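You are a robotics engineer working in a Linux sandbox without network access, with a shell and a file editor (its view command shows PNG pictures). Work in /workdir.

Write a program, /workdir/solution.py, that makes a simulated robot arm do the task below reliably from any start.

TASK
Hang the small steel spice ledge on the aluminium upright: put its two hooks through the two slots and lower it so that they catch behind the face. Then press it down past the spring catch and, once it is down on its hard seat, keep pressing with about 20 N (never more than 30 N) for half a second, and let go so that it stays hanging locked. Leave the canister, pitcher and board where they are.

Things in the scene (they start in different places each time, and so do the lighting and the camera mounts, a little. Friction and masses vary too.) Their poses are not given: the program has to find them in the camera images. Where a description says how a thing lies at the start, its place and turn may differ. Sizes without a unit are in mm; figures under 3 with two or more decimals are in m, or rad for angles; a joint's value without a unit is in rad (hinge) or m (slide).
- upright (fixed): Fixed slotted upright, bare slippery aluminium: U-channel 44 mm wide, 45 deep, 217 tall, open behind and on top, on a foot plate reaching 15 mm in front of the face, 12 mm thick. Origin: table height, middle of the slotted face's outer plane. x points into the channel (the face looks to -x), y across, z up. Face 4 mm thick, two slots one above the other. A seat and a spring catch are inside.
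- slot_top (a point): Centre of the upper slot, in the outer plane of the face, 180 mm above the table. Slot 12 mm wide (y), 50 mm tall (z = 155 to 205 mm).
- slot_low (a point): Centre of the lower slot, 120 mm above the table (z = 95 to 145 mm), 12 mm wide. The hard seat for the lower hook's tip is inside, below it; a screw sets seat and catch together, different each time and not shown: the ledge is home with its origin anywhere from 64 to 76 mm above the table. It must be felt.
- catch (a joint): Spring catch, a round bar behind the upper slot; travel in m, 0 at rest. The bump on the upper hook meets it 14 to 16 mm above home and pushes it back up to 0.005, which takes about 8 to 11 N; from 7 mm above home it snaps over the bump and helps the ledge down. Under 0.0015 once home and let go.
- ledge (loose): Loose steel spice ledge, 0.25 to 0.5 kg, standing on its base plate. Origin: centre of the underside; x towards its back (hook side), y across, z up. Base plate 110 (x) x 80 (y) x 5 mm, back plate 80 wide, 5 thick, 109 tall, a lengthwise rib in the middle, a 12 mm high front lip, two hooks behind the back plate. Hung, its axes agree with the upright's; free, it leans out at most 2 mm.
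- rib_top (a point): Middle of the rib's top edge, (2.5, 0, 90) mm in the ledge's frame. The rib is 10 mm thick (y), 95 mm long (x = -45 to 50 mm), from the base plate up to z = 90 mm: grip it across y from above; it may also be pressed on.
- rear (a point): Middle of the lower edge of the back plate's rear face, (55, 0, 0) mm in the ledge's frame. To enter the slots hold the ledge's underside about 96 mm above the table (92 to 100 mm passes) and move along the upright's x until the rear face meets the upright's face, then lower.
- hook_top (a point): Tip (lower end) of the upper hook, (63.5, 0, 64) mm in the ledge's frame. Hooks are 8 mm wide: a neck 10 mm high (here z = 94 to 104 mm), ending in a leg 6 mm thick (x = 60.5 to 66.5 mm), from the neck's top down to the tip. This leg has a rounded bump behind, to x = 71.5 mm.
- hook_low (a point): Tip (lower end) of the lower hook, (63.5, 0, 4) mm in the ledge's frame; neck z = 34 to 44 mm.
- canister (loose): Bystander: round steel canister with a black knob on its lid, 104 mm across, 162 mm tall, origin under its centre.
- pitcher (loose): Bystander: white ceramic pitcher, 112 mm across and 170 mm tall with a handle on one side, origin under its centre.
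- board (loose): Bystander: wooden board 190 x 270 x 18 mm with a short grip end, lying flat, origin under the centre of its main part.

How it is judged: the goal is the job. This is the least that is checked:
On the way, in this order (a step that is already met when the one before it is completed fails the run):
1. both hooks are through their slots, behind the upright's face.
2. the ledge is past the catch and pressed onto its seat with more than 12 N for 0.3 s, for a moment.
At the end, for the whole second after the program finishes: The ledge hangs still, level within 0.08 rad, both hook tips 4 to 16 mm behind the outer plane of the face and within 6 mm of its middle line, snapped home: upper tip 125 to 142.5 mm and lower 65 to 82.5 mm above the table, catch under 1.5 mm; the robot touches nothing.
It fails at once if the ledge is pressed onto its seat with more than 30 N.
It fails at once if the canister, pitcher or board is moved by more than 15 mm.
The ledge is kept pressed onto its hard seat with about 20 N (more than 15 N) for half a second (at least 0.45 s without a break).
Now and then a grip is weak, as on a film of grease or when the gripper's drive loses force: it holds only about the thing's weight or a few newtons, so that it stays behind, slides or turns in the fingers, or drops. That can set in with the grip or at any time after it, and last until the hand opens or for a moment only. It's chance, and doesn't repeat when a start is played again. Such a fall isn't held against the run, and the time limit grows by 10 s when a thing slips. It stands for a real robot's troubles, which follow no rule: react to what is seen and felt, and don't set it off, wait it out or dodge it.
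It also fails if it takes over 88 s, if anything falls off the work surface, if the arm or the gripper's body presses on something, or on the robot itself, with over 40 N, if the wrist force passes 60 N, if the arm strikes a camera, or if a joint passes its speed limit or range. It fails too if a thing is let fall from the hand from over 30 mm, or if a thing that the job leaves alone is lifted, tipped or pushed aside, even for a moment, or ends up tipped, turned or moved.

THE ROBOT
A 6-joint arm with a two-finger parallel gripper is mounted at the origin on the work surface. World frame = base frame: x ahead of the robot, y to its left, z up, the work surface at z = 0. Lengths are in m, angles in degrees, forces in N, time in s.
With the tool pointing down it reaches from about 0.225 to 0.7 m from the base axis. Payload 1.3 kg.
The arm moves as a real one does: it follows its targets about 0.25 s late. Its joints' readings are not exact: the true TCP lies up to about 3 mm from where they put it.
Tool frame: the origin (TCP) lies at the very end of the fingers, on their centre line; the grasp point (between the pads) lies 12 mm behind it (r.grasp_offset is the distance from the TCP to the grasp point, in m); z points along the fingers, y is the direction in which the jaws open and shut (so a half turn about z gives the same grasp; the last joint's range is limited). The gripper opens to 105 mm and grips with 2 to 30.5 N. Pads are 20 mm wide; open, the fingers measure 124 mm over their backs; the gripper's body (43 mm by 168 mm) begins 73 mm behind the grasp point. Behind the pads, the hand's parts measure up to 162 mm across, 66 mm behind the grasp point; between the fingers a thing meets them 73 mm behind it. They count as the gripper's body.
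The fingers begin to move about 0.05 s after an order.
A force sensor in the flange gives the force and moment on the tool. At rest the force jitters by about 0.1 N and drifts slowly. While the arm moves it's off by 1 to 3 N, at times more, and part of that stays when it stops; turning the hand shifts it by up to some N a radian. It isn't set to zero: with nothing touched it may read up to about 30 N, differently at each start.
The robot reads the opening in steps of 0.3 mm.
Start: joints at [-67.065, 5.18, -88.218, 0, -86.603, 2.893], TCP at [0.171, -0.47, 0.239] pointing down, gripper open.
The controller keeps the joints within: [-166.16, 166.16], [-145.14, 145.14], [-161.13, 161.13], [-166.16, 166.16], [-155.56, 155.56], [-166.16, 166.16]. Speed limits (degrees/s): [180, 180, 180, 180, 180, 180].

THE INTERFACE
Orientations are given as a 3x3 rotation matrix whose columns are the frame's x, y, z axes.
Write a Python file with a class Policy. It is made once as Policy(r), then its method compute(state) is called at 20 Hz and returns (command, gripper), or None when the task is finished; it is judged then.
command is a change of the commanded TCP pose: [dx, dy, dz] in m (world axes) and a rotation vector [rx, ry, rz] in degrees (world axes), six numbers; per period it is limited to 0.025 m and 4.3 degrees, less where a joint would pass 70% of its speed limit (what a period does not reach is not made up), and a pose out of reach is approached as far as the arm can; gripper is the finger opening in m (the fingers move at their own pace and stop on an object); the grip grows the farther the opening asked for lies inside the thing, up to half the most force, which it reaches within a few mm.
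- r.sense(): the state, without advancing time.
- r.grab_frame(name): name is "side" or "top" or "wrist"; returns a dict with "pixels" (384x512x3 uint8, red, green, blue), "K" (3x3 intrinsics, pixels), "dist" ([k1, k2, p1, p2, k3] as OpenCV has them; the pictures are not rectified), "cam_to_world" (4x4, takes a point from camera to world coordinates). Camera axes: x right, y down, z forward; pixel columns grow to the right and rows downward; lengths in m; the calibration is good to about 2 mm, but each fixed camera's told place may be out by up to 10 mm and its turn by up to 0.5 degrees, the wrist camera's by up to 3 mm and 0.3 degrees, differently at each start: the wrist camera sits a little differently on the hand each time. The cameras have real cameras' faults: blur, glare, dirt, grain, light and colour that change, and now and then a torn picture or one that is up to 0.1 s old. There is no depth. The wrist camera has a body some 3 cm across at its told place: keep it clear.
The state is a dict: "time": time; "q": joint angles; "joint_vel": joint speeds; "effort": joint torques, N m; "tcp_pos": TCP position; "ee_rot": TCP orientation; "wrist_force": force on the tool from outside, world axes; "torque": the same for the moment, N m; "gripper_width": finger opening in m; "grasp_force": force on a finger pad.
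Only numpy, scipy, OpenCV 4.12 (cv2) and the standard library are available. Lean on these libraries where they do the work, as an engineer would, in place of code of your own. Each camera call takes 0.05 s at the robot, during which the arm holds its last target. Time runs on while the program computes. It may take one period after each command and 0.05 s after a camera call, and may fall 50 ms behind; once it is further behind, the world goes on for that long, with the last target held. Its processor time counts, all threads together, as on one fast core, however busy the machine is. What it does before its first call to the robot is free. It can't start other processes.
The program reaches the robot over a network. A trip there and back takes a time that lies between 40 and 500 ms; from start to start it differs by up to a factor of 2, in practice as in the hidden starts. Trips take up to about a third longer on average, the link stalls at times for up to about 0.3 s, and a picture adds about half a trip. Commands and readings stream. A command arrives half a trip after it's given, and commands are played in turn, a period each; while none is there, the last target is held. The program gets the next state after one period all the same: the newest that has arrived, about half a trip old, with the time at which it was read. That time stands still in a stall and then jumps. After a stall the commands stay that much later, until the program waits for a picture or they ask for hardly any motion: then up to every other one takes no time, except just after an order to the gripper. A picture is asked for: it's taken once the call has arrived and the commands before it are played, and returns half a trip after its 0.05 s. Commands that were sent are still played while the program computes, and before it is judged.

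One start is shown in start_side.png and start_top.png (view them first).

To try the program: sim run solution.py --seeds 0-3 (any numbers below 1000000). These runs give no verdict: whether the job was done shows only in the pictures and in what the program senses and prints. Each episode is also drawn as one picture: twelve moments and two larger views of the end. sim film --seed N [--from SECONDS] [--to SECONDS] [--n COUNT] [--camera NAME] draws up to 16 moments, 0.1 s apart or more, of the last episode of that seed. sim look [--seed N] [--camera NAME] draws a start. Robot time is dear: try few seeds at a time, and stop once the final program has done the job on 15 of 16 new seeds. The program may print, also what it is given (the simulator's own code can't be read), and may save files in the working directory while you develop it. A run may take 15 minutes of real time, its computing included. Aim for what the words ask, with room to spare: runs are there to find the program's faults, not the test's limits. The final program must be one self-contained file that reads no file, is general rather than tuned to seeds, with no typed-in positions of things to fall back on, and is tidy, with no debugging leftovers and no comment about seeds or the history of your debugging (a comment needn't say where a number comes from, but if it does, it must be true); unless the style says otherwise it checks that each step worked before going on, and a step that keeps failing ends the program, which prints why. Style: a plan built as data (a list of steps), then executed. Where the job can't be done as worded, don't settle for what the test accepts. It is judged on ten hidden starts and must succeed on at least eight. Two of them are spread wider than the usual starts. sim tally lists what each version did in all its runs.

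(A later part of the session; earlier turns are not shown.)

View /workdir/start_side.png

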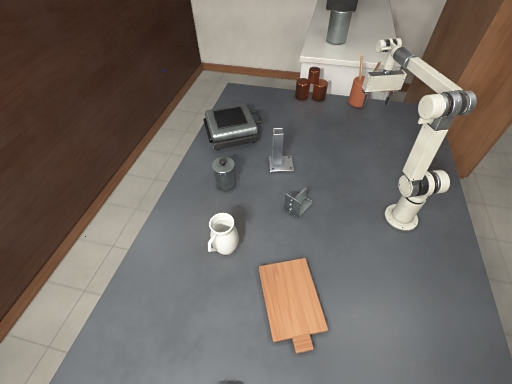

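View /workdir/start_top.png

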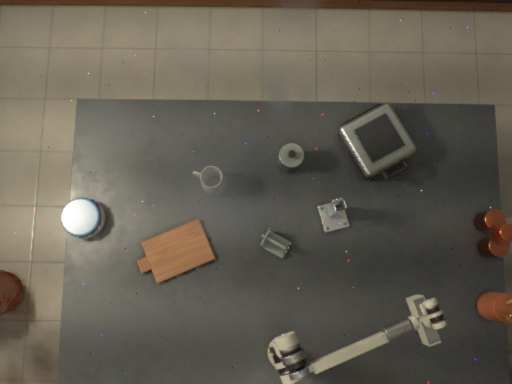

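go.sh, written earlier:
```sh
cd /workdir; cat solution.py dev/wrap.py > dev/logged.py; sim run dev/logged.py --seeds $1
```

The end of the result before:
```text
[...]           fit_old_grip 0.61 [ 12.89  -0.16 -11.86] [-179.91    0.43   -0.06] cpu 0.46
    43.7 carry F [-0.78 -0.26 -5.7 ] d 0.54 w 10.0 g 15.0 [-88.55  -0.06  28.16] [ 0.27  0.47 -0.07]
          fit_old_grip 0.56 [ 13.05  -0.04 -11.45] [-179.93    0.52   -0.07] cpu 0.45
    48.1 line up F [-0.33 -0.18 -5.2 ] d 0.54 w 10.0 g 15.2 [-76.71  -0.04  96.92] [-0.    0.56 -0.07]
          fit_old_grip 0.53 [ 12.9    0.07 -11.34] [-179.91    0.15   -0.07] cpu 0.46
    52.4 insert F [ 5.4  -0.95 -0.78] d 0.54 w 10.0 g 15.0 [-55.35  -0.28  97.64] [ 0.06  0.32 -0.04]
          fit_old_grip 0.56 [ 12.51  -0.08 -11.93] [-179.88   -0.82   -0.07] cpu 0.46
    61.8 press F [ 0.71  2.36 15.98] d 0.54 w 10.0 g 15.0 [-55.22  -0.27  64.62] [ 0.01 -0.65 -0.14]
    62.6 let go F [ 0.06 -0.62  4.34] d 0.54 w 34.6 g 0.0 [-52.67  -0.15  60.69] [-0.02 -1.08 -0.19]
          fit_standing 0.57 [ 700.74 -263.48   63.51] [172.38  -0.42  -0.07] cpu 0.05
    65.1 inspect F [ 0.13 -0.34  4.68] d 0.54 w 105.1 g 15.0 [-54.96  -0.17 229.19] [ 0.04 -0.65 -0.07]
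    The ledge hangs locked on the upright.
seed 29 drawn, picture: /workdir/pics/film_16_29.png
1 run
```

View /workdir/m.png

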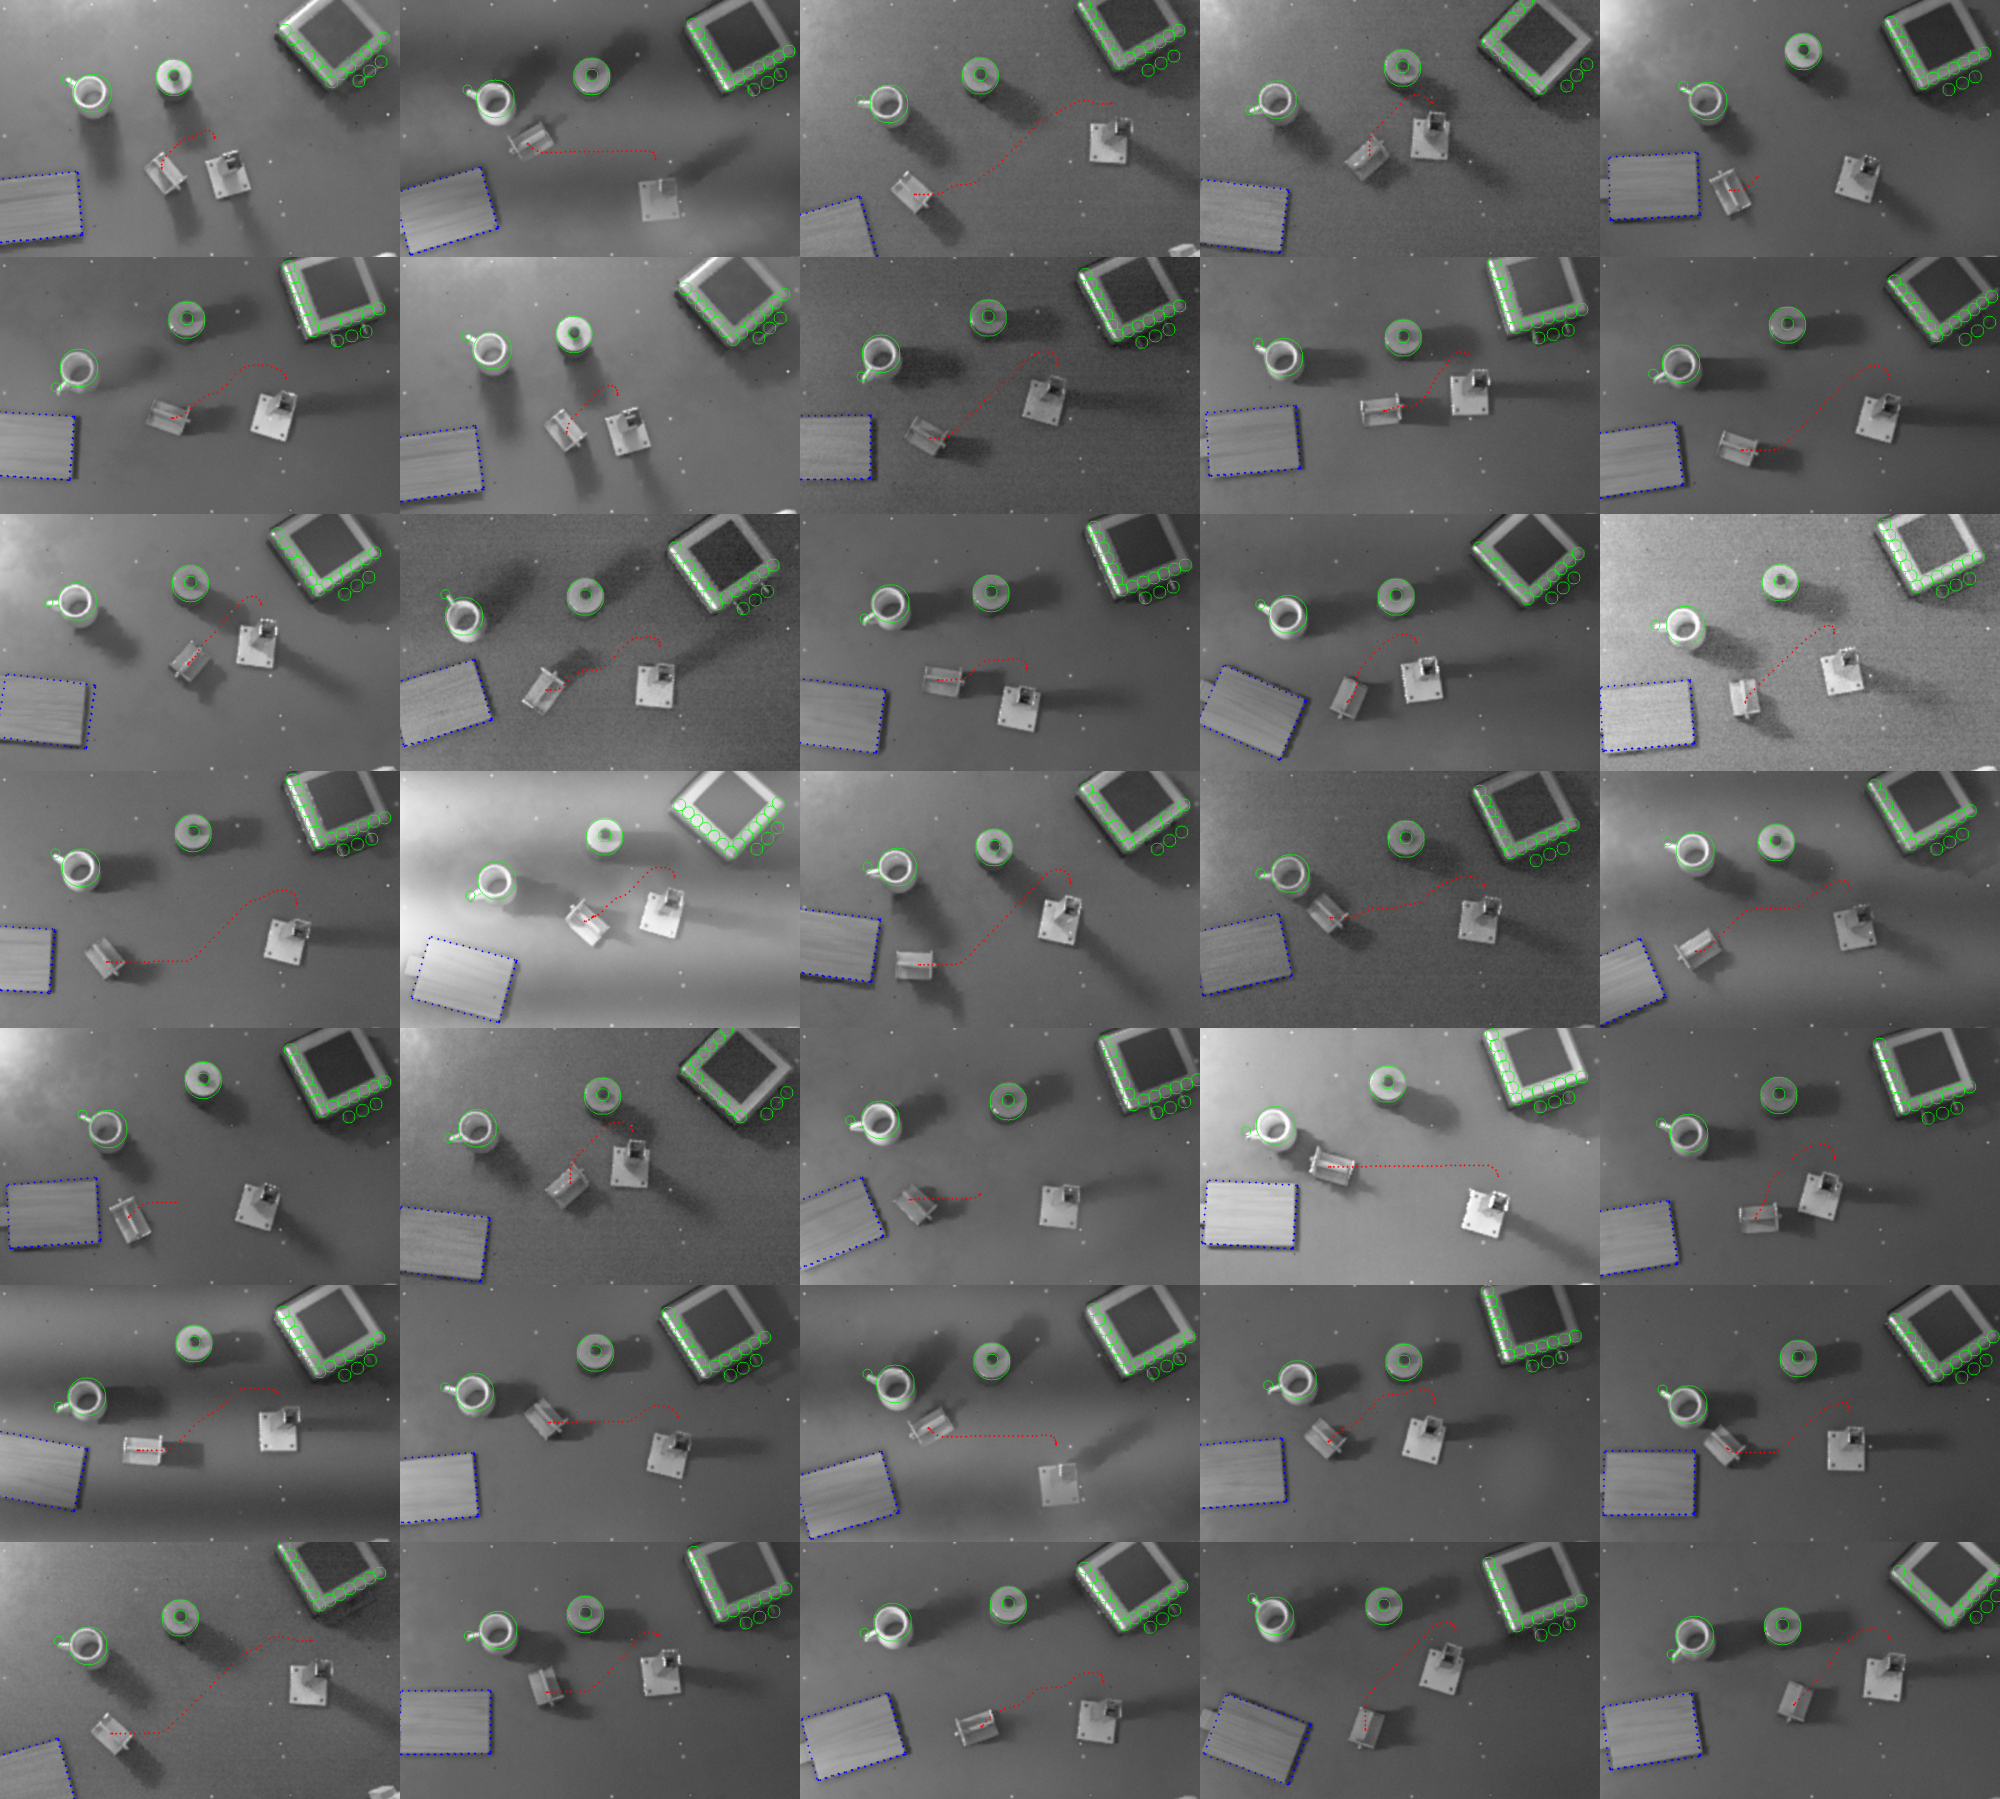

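```bash
cd /workdir; PYTHONPATH=dev python3 - <<'E'
from ed import *
rep("-41, -49, -58)","-41, -49, -58, -68, -80)")
rep('''        fit, expected = (fit_new_grip''','''        if not (new or self.has_rib()):
            return False
        fit, expected = (fit_new_grip''')
rep("if not (self.has_rib() and self.see_held() and self.hooks_through()):","if not (self.see_held() and self.hooks_through()):")
rep("if touching > arm.delay or (arm.target - flush)[:3] @ inward > 5 * MM:","overshoot = (arm.target - flush)[:3] @ inward\n            if touching > arm.delay or overshoot > 5 * MM or not self.has_rib():")
rep('''        if regrip:
            return "set down"
''','''        if regrip:
            raise StepFailed("the ledge is held backwards or aslant, and needs a new grip")
''')
rep("arm.target, self.stage(self.grip), twists)","\n                arm.target, self.stage(self.grip), twists)")
rep('''        if self.low_route(forwards, hand_state(self.ledge @ pose(z=CARRY_Z) @ grip_pose(forwards))) is None:''','''        lifted = hand_state(levelled(self.ledge) @ pose(z=CARRY_Z) @ grip_pose(forwards))
        if self.low_route(forwards, lifted) is None:''')
save()
E
cat > dev/slow.py <<'E'

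_S=Policy
_grab=_R.grab_frame
class Policy(_S):
    q=[]
    def compute(s,st):
        s.q.append(st); s.arm.picture_times[:]=[0.65]*9
        old=s.q[max(0,len(s.q)-8)]
        return super().compute(old if old['time']>=s.arm.state['time'] else s.arm.state)
E
(cat solution.py dev/wrap.py dev/slow.py; echo "GRIPS[:]=GRIPS[2:]") > dev/t15.py; (cat solution.py dev/wrap.py; echo "GRIPS[:]=GRIPS[3:]") > dev/t23.py
sim run dev/t15.py --seeds 20; sim run dev/t23.py --seeds 28
```

```text
seed 20: ran (54.53 s, 1.92 s of it while the program computed)
  peaks (forces smoothed over 0.04 s; joint_speed as a share of its limit): {'wrist_N': 14.07, 'joint_speed': 0.35}
  printed:
    0.0 survey F [ 6.01 -1.52  0.91] d 1.00 w 105.1 g 0.0 
          fit_standing 0.82 [ 614.69 -271.14   -2.96] [-179.28   -0.31   -0.01] cpu 0.18
          fit_standing 0.82 [ 614.66 -271.14   -2.98] [-179.26   -0.32   -0.01] cpu 0.18
    5.6 measure upright F [-0.35 -7.72 -0.42] d 1.00 w 105.1 g 0.0 
          fit_standing 0.87 [511.63 145.03  -1.82] [-93.93  -0.06   0.01] cpu 0.23
    9.2 measure ledge F [  6.37 -16.25   0.94] d 1.00 w 105.1 g 0.0 
    data/r317340.pkl
    14.4 reach down F [0.53 1.02 0.25] d 1.00 w 40.1 g 0.0 [  98.45 -417.46    3.54] [85.33  0.04  0.02]
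          fit_new_grip 0.86 [-15.24  -0.63 -61.16] [-179.94  -14.95   -0.33] cpu 0.31
    16.1 close F [0.21 0.72 0.15] d 1.00 w 10.0 g 15.2 [  97.66 -418.55    0.21] [85.4   0.1  -0.28]
          fit_old_grip 0.85 [-15.    -0.45 -60.72] [-179.95  -14.84   -0.43] cpu 0.03
    18.6 lift F [ 0.32  0.48 -4.4 ] d 1.00 w 10.0 g 15.2 [  98.01 -418.53   28.75] [85.37  0.19 -0.42]
          fit_old_grip 0.86 [-15.29   0.05 -59.5 ] [-179.93  -14.74   -0.17] cpu 0.03
    24.9 carry F [16.31 -0.63 -4.63] d 1.00 w 10.0 g 15.2 [-88.66  -0.02  29.86] [ 0.07  0.3  -0.15]
          fit_old_grip 0.84 [-15.21   0.14 -59.4 ] [-179.92  -14.7    -0.16] cpu 0.03
    28.8 line up F [16.23  0.39 -4.01] d 1.00 w 10.0 g 15.2 [-76.51  -0.12  96.74] [ 0.03  0.34 -0.13]
          fit_old_grip 0.85 [-15.41   0.02 -61.11] [-179.88  -14.61   -0.24] cpu 0.03
    35.7 insert F [ 5.63 -1.44 -0.88] d 1.00 w 10.0 g 15.2 [-57.31  -0.26  95.93] [ 0.11  0.63 -0.16]
          fit_old_grip 0.85 [-16.15   0.23 -59.29] [-179.93  -15.89   -0.24] cpu 0.03
    49.8 press F [-1.58  2.01 15.75] d 1.00 w 10.0 g 15.3 [-56.87   0.18  69.19] [ 0.   -0.6  -0.16]
    50.1 let go F [ 0.35 -0.38  3.86] d 1.00 w 34.6 g 0.0 [-53.92   0.48  65.06] [-0.04 -0.99 -0.3 ]
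          fit_standing 0.76 [ 672.02 -270.42   66.79] [-178.92   -0.32   -0.03] cpu 0.06
    53.1 inspect F [-0.45 -0.74  3.61] d 1.00 w 105.1 g 0.0 [-56.64   0.06 182.4 ] [ 0.01 -0.58 -0.2 ]
    The ledge hangs locked on the upright.
seed 20 drawn, picture: /workdir/pics/film_17_20.png
1 run
seed 28: ran (44.17 s, 3.13 s of it while the program computed)
  peaks (forces smoothed over 0.04 s; joint_speed as a share of its limit): {'wrist_N': 13.78, 'joint_speed': 0.52}
  printed:
    0.0 survey F [-5.01  2.7   8.16] d 0.00 w 105.1 g 0.0 
          fit_standing 0.69 [ 697.27 -143.95   -3.25] [164.16   0.09   0.08] cpu 0.16
          fit_standing 0.73 [ 697.25 -143.93   -4.11] [164.19   0.12  -0.01] cpu 0.17
    5.0 measure upright F [-6.99  4.59  9.25] d 0.51 w 105.1 g 0.0 
          fit_standing 0.74 [477.57  98.79  -2.27] [161.84  -0.07   0.15] cpu 0.23
    7.7 measure ledge F [-4.66  3.93  8.76] d 0.52 w 105.1 g 0.0 
    data/r314474.pkl
    12.6 reach down F [-0.29 -0.09  0.23] d 0.52 w 40.1 g 0.0 [ 277.15 -173.58    4.26] [-2.33  0.05 -0.01]
          fit_new_grip 0.71 [-39.87   1.16 -53.62] [179.75 -22.6    0.29] cpu 0.28
    13.4 close F [-0.44 -0.66  0.21] d 0.52 w 10.0 g 15.2 [ 277.76 -174.63    1.1 ] [-2.57  0.46  0.19]
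          fit_old_grip 0.72 [-39.3    1.29 -53.36] [179.74 -22.06   0.29] cpu 0.02
    15.4 lift F [ 0.21  0.3  -4.66] d 0.52 w 10.0 g 15.2 [ 277.36 -174.37   29.43] [-2.63  0.97  0.19]
          fit_old_grip 0.70 [-39.19   1.26 -53.64] [179.74 -22.11   0.29] cpu 0.02
    21.1 carry F [ 0.67  0.12 -4.48] d 0.52 w 10.0 g 15.2 [-88.06  -1.9   29.31] [-2.57  0.93  0.18]
          fit_old_grip 0.66 [-39.28   1.32 -53.56] [179.74 -21.96   0.25] cpu 0.50
    25.2 line up F [ 0.45  0.43 -4.3 ] d 0.52 w 10.0 g 15.2 [-77.25   0.42  97.5 ] [-0.07  1.08  0.14]
          fit_old_grip 0.66 [-39.3    1.3  -53.27] [179.72 -22.04   0.24] cpu 0.46
    29.1 insert F [ 5.86 -1.1  -0.84] d 0.53 w 10.0 g 15.3 [-56.52   0.39  98.67] [-0.1   1.18  0.12]
          fit_old_grip 0.58 [-40.25   1.26 -52.6 ] [179.74 -23.38   0.29] cpu 0.48
    39.8 press F [-3.37  0.76 15.63] d 0.53 w 10.0 g 15.3 [-55.82   0.36  64.24] [-0.05 -0.11  0.2 ]
    40.6 let go F [ 0.09 -0.37  4.16] d 0.53 w 36.2 g 0.0 [-52.78   0.61  59.29] [-0.05 -0.59  0.25]
          fit_standing 0.66 [ 750.59 -160.29   60.43] [163.82  -1.54   0.23] cpu 0.04
    42.8 inspect F [ 0.07 -0.05  3.46] d 0.53 w 105.1 g 0.0 [-55.57   0.2  180.13] [-0.04 -0.1   0.18]
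    The ledge hangs locked on the upright.
seed 28 drawn, picture: /workdir/pics/film_18_28.png
1 run
```

```bash
cd /workdir; PYTHONPATH=dev python3 - <<'E'
from ed import *
rep('''        yield from self.arm.move(0.2 * self.arm.target + 0.8 * self.arm.hand, speed=0.03)''','''        """Take the strain out of the arm, so that it does not spring forward when released."""
        yield from self.arm.move(self.arm.hand + (0, 0, 1.5 * MM, 0, 0), speed=0.03)''')
save()
E
awk 'length>110{print FILENAME": "FNR": "length}' solution.py; wc -l solution.py; sed -n 1,95p solution.py; sed -n '/^# -* job/,/# Checks/p' solution.py; sed -n '/^# -* plan$/,$p' solution.py; grep -niE "seed|debug|open\(" solution.py
```

```bash
cd /workdir; sim run solution.py --seeds 1000-1003
```

```text
1089 solution.py
"""Hang the spice ledge on the slotted upright and press it home.

The top camera finds everything roughly, and edge models fitted to wrist pictures give the
exact poses. The ledge is carried low, round the other things, to the front of the upright.
The face and the seat are found by force. The steps are listed in PLAN, near the end.
"""
import collections
import contextlib
import functools
import itertools

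import cv2
import numpy as np
from scipy import ndimage, optimize, sparse
from scipy.sparse import csgraph
from scipy.spatial.transform import Rotation

MM = 1e-3
PERIOD = 0.05

# The arm. A hand state is (x, y, z, yaw, tilt) of the TCP; at zero tilt the fingers point down.
SHOULDER_HEIGHT, WRIST_TO_TCP, WRIST_OFFSET, ARM_SPAN = 0.225, 0.285, 0.025, 0.794
MAX_TWIST = 158                 # of the last joint, degrees
STIFFNESS = 3.5 / MM            # of the hand against something hard, N/m, rounded up
DOWN = np.diag([1.0, -1, -1, 1])
WIDE, AJAR, SHUT = 0.105, 0.040, 0.0
OVERHEAD = 0.24                 # TCP height that clears everything on the table

# Grips on the rib: TCP x and z in the ledge's frame, and tilt. The first is balanced and deep;
# the others lean the wrist towards the upright, for more and more reach.
Grip = collections.namedtuple("Grip", "x z tilt")
GRIPS = [Grip(0.014, 0.011, 0), Grip(0.008, 0.045, 8), Grip(0.0, 0.060, 15), Grip(-0.015, 0.062, 23)]

# The job. Places of the ledge are those of its origin in the upright's frame.
CARRY_Z, HIGH_CARRY_Z = 28 * MM, 185 * MM
STAGE_X, CLEAR_X, HUNG_X = -88 * MM, -76 * MM, -55 * MM
ENTRY_Z, HOME_Z = 96 * MM, (64 * MM, 76 * MM)
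HOOK_TIPS = np.array([(63.5, 0, 64), (63.5, 0, 4)]) * MM
FACE_FORCE = 5.0                # keeps the back plate against the face
# Forces are zeroed with the ledge in the hand, so they include its weight. The sprung catch
# adds about 5 N that the wrist cannot feel, which makes a little over 20 N on the seat.
SEAT_FORCE, PRESS_TIME = 16.5, 0.55
STIFF_CATCH_FORCE = 21.0
GOOD_FIT, SURE_FIT = 0.38, 0.66

Post = collections.namedtuple("Post", "centre radius height")   # a round obstacle


class StepFailed(Exception):
    """A step found that it did not work."""


# ---------------------------------------------------------------- geometry

def pose(x=0.0, y=0.0, z=0.0, yaw=0.0):
    """4x4 transform of a level frame; yaw in degrees."""
    c, s = np.cos(np.radians(yaw)), np.sin(np.radians(yaw))
    return np.array([[c, -s, 0, x], [s, c, 0, y], [0, 0, 1, z], [0, 0, 0, 1.0]])


def apply(T, points):
    return np.asarray(points) @ T[:3, :3].T + T[:3, 3]


def yaw_of(T):
    return np.degrees(np.arctan2(T[1, 0], T[0, 0]))


def lean_of(T):
    """How far the frame's x axis points upward, in degrees."""
    return np.degrees(np.arcsin(T[2, 0]))


def wrap(angle):
    return (angle + 180) % 360 - 180


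def levelled(T):
    return pose(*T[:2, 3], 0, yaw_of(T))


def rested(T):
    """A measured pose put flat on the table, unless it is clearly propped up on something."""
    return T if T[2, 2] < np.cos(np.radians(2.5)) else levelled(T)


def nudged(T, change, pivot):
    """T shifted by change[:3] and turned by change[3:] (rad) about pivot, in its own axes."""
    D = np.eye(4)
    D[:3, :3] = cv2.Rodrigues(np.array(change[3:], float))[0]
    D[:3, 3] = change[:3] + pivot - D[:3, :3] @ pivot
    return T @ D


class Shape:
# --------------------------------------------------------------------- job

class Job:
    """What is known of the scene, and the actions of the plan's steps."""

    def __init__(self, arm):
        self.arm = arm
        self.start = arm.target             # where the arm hides nothing from the top camera
        self.upright = self.ledge = self.board = None
        self.posts = []                     # the things to avoid, as the top camera places them
        self.top_error = np.zeros(2)        # of that camera, learnt from the upright
        self.grip, self.backwards = None, False
        self.stage_x = STAGE_X              # where the ledge is brought to the slots' height
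        self.held = self.gripped = None     # the ledge in the tool frame: now, and when gripped
        self.misses = 0                     # tries at the slots that met the face

    # Geometry

    def floor_plan(self, grip, backwards=False, above=0.0):
        posts = [p._replace(centre=p.centre + self.top_error) for p in self.posts if p.height > above]
        return FloorPlan(self.upright, posts, pose(*self.top_error) @ self.board,
                         grip_pose(grip, backwards))

    def stage(self, grip, z=ENTRY_Z):
        return hand_state(self.upright @ pose(self.stage_x, 0, z) @ grip_pose(grip))

    def choose_stage(self):
        """As far from the face as clears the foot plate, or nearer if something stands there."""
        xs = np.linspace(STAGE_X, CLEAR_X, 7)
        hands = np.array([hand_state(self.upright @ pose(x, 0, CARRY_Z) @ grip_pose(GRIPS[0])) for x in xs])
        self.stage_x = xs[self.floor_plan(GRIPS[0]).room(hands).argmax()]

    def hanging_grip(self, z=ENTRY_Z):
        return next((g for g in GRIPS if spare_reach(self.stage(g, z)) > 6 * MM), GRIPS[-1])

    def low_route(self, grip, start):
        plan, stage = self.floor_plan(grip), self.stage(grip, CARRY_Z)
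        return plan.route(start, stage) if plan.room(stage) > 8 * MM else None

    def choose_grip(self):
        """Choose the grip; return how far aside of the rib the open hand must come down."""
        forwards = self.hanging_grip()
        lifted = hand_state(levelled(self.ledge) @ pose(z=CARRY_Z) @ grip_pose(forwards))
        if self.low_route(forwards, lifted) is None:
            forwards = self.hanging_grip(HIGH_CARRY_Z)
        options = []
        for grip, backwards in ((forwards, False), (GRIPS[0], True)):
            for aside in np.array([0, -8, 8, -16, 16, -24, 24, -32, 32]) * MM:
                hand = hand_state(self.ledge @ pose(y=aside) @ grip_pose(grip, backwards))
                if abs(twist(hand)) < MAX_TWIST:
                    room = self.floor_plan(grip, backwards).room(hand, with_ledge=False)
                    merit = min(room, 15 * MM) - 0.2 * abs(aside) - 8 * MM * backwards
                    options.append((merit, room, grip, backwards, aside))
        _, room, self.grip, self.backwards, aside = best_of(options)
        if room < 0:
            raise StepFailed("there is no room for the hand at the ledge")
        return aside

    def aim_at_ledge(self):
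        """Hand state for the chosen grip; also notes how the ledge should then lie in the hand."""
        hand = hand_state(self.ledge @ grip_pose(self.grip, self.backwards))
        hand[4] = self.grip.tilt
        self.held = self.gripped = np.linalg.inv(tool_pose(hand)) @ self.ledge
        return hand

    def hand_for(self, x, z, y=0.0):
        """Hand state that puts the held ledge here in the upright's frame, going by its upper hook."""
        hand = hand_state(self.upright @ pose(x, y, z) @ np.linalg.inv(self.held))
        hand[4] = self.grip.tilt
        hand[:3] += (apply(self.upright, HOOK_TIPS[0] + (x, y, z))
                     - apply(tool_pose(hand) @ self.held, HOOK_TIPS[0]))
        return hand

    def ledge_on_upright(self):
        return np.linalg.inv(self.upright) @ self.arm.tool @ self.held

    # Checks
# -------------------------------------------------------------------- plan

# An action may return the name of the step to go on with; otherwise the next one follows.
Step = collections.namedtuple("Step", "name action on_failure tries")

PLAN = [
    Step("survey", Job.survey, "survey", 3),
    Step("measure upright", Job.measure_upright, "survey", 3),
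    Step("measure ledge", Job.measure_ledge, "survey", 3),
    Step("reach down", Job.reach_down, "measure ledge", 3),
    Step("close", Job.close, "set down", 4),
    Step("lift", Job.lift, "set down", 4),
    Step("carry", Job.carry, "set down", 4),
    Step("line up", Job.line_up, "set down", 4),
    Step("insert", Job.insert, "back out", 5),
    Step("press", Job.press, "back out", 3),
    Step("let go", Job.let_go, "let go", 2),
    Step("inspect", Job.inspect, "inspect", 1),
]
RECOVERY = [
    Step("back out", Job.back_out, "set down", 4),
    Step("set down", Job.set_down, "measure ledge", 3),
]


def execute(job):
    steps = {step.name: step for step in PLAN + RECOVERY}
    following = {a.name: b.name for a, b in zip(PLAN, PLAN[1:])}
    failures = collections.Counter()
    name = PLAN[0].name
    while name:
        step = steps[name]
        try:
            name = (yield from step.action(job)) or following.get(name)
        except StepFailed as why:
            failures[name] += 1
            if failures[name] >= step.tries:
                print(f"Giving up at '{name}': {why}.")
                return
            print(f"'{name}' failed: {why}; going on with '{step.on_failure}'.")
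            name = step.on_failure
    print("The ledge hangs locked on the upright.")


class Policy:
    def __init__(self, r):
        self.arm = Arm(r)
        self.commands = execute(Job(self.arm))

    def compute(self, state):
        self.arm.update(state)
        return next(self.commands, None)
```

```text
seed 1000: ran (90.16 s, 11.08 s of it while the program computed)
  peaks (forces smoothed over 0.04 s; joint_speed as a share of its limit): {'wrist_N': 16.2, 'joint_speed': 0.43}
  printed:
    'lift' failed: the ledge has slipped in the fingers; going on with 'set down'.
    'carry' failed: the ledge is held backwards or aslant, and needs a new grip; going on with 'set down'.
    'carry' failed: the ledge has slipped in the fingers; going on with 'set down'.
    The ledge hangs locked on the upright.
seed 1001: ran (46.5 s, 2.0 s of it while the program computed)
  peaks (forces smoothed over 0.04 s; joint_speed as a share of its limit): {'wrist_N': 16.1, 'joint_speed': 0.45}
  printed:
    The ledge hangs locked on the upright.
seed 1002: ran (59.58 s, 6.5 s of it while the program computed)
  peaks (forces smoothed over 0.04 s; joint_speed as a share of its limit): {'wrist_N': 18.13, 'joint_speed': 0.29}
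  printed:
    'lift' failed: the ledge has slipped in the fingers; going on with 'set down'.
    'lift' failed: the ledge has slipped in the fingers; going on with 'set down'.
    The ledge hangs locked on the upright.
seed 1003: ran (60.68 s, 2.88 s of it while the program computed)
  peaks (forces smoothed over 0.04 s; joint_speed as a share of its limit): {'wrist_N': 16.69, 'joint_speed': 0.44}
  printed:
    'carry' failed: the ledge is held backwards or aslant, and needs a new grip; going on with 'set down'.
    The ledge hangs locked on the upright.
seed 1000 drawn, picture: /workdir/pics/film_22_1000.png
seed 1001 drawn, picture: /workdir/pics/film_22_1001.png
seed 1002 drawn, picture: /workdir/pics/film_22_1002.png
seed 1003 drawn, picture: /workdir/pics/film_22_1003.png
4 run
```

```bash
cd /workdir; sim film --seed 1000 --from 13 --to 73 --n 16 --camera wrist; sim film --seed 1002 --from 13 --to 34 --n 16 --camera wrist; ls -t pics | head -2; cp pics/$(ls -t pics | grep part | grep 1000 | head -1) a.png; cp pics/$(ls -t pics | grep part| grep 1002 | head -1) b.png; bash dev/go.sh 1000
```

View /workdir/a.png

View /workdir/b.png

```text
picture: /workdir/pics/part_2_1000.png
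picture: /workdir/pics/part_3_1002.png
part_3_1002.png
part_2_1000.png
seed 1000: ran (68.38 s, 5.95 s of it while the program computed)
  peaks (forces smoothed over 0.04 s; joint_speed as a share of its limit): {'wrist_N': 12.91, 'joint_speed': 0.43}
  printed:
    0.0 survey F [-1.93 -0.71 -6.94] d 0.00 w 105.1 g 0.0 
          fit_standing 0.81 [ 558.02 -165.64   -0.56] [169.57   0.11   0.2 ] cpu 0.17
          fit_standing 0.81 [ 558.04 -165.64   -0.54] [169.56   0.12   0.21] cpu 0.16
    4.7 measure upright F [-4.9   3.73 -7.04] d 0.56 w 105.1 g 0.0 
          fit_standing 0.72 [465.11 188.68  -1.26] [12.11  0.07 -0.05] cpu 0.22
    7.8 measure ledge F [-12.74  -0.33  -6.79] d 0.56 w 105.1 g 0.0 
    data/r298727.pkl
    14.0 reach down F [-0.18  0.34 -0.11] d 0.56 w 40.1 g 0.0 [ 155.15 -331.11    1.07] [-157.46   -0.06    0.  ]
          fit_new_grip 0.50 [-14.7   -0.35 -11.99] [ 0.09 -0.39 -0.03] cpu 0.30
    14.8 close F [-0.07  0.01  0.14] d 0.56 w 10.0 g 15.3 [ 155.6  -330.33   -0.11] [-157.37   -0.45   -0.05]
          fit_old_grip 0.51 [-14.61  -0.34 -12.15] [ 0.09 -0.47 -0.02] cpu 0.49
    17.1 lift F [-0.   -0.38 -3.62] d 0.56 w 10.0 g 15.2 [ 155.67 -330.44   27.68] [-157.38   -0.51   -0.02]
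    18.8 carry F [-0.36 -5.46 -4.08] d 0.56 w 10.0 g 15.2 [ 117.63 -302.39   32.12] [167.23  -0.88   0.3 ]
    'carry' failed: the ledge is held backwards or aslant, and needs a new grip; going on with 'set down'.
          fit_old_grip 0.46 [-14.68  -0.32 -11.74] [ 0.08 -0.34 -0.01] cpu 0.49
    22.3 set down F [ 0.46 -0.28  3.53] d 0.56 w 37.0 g 0.0 [ 104.94 -293.25    0.55] [157.53   0.     0.  ]
          fit_standing 0.80 [508.12 143.81  -3.59] [-33.11   0.81   0.29] cpu 0.29
    27.6 measure ledge F [-12.17   5.64   3.18] d 0.56 w 105.1 g 0.0 [ 100.92 -304.08  228.6 ] [-81.1    0.04  -0.05]
    33.6 reach down F [ 0.44 -0.33  0.67] d 0.56 w 40.1 g 0.0 [ 104.77 -294.77    1.09] [157.33   0.03   0.01]
          fit_new_grip 0.72 [ 15.58  -0.39 -12.98] [-179.97    0.41   -0.23] cpu 0.34
    34.5 close F [-0.22 -0.61  1.6 ] d 0.56 w 10.0 g 15.2 [ 106.06 -295.66   -1.13] [157.36   0.44  -0.21]
          fit_old_grip 0.69 [ 15.71  -0.31 -12.86] [-179.97    0.55   -0.26] cpu 0.03
    36.6 lift F [ 0.78  0.13 -3.86] d 0.56 w 10.0 g 15.2 [ 106.33 -295.6    26.95] [157.35   0.59  -0.26]
          fit_old_grip 0.60 [ 14.95   0.02 -12.21] [-179.95    0.23   -0.24] cpu 0.54
    41.4 carry F [-14.15  -5.12  -3.56] d 0.56 w 10.0 g 15.2 [-89.    -0.03  27.69] [ 0.06  0.27 -0.24]
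          fit_old_grip 0.59 [ 14.78   0.1  -11.82] [-179.95   -0.09   -0.25] cpu 0.52
    46.0 line up F [-14.43  -5.38  -3.68] d 0.56 w 10.0 g 15.2 [-76.06  -0.7   96.3 ] [ 0.03 -0.05 -0.24]
          fit_old_grip 0.57 [ 15.91   0.17 -11.92] [-179.95    0.36   -0.26] cpu 0.52
    50.8 insert F [4.08 0.55 0.67] d 0.56 w 10.0 g 15.2 [-54.63  -0.3   96.28] [ 0.01  0.45 -0.26]
          fit_old_grip 0.55 [14.85  0.03 -5.54] [-179.94   -0.77   -0.23] cpu 0.55
    63.5 press F [-2.19  2.08 14.61] d 0.56 w 10.0 g 15.3 [-54.61  -0.07  68.54] [ 0.02 -0.47 -0.21]
    64.4 let go F [-0.41  0.8  13.09] d 0.56 w 34.6 g 0.0 [-54.61  -0.03  68.53] [ 0.01 -0.48 -0.21]
          fit_standing 0.63 [ 612.3  -175.04   68.03] [170.02  -0.69   0.07] cpu 0.06
    66.9 inspect F [-0.02  0.95  3.21] d 0.56 w 105.1 g 0.0 [-54.59  -0.1  235.34] [ 0.02 -0.44 -0.23]
    The ledge hangs locked on the upright.
seed 1000 drawn, picture: /workdir/pics/film_23_1000.png
1 run
```

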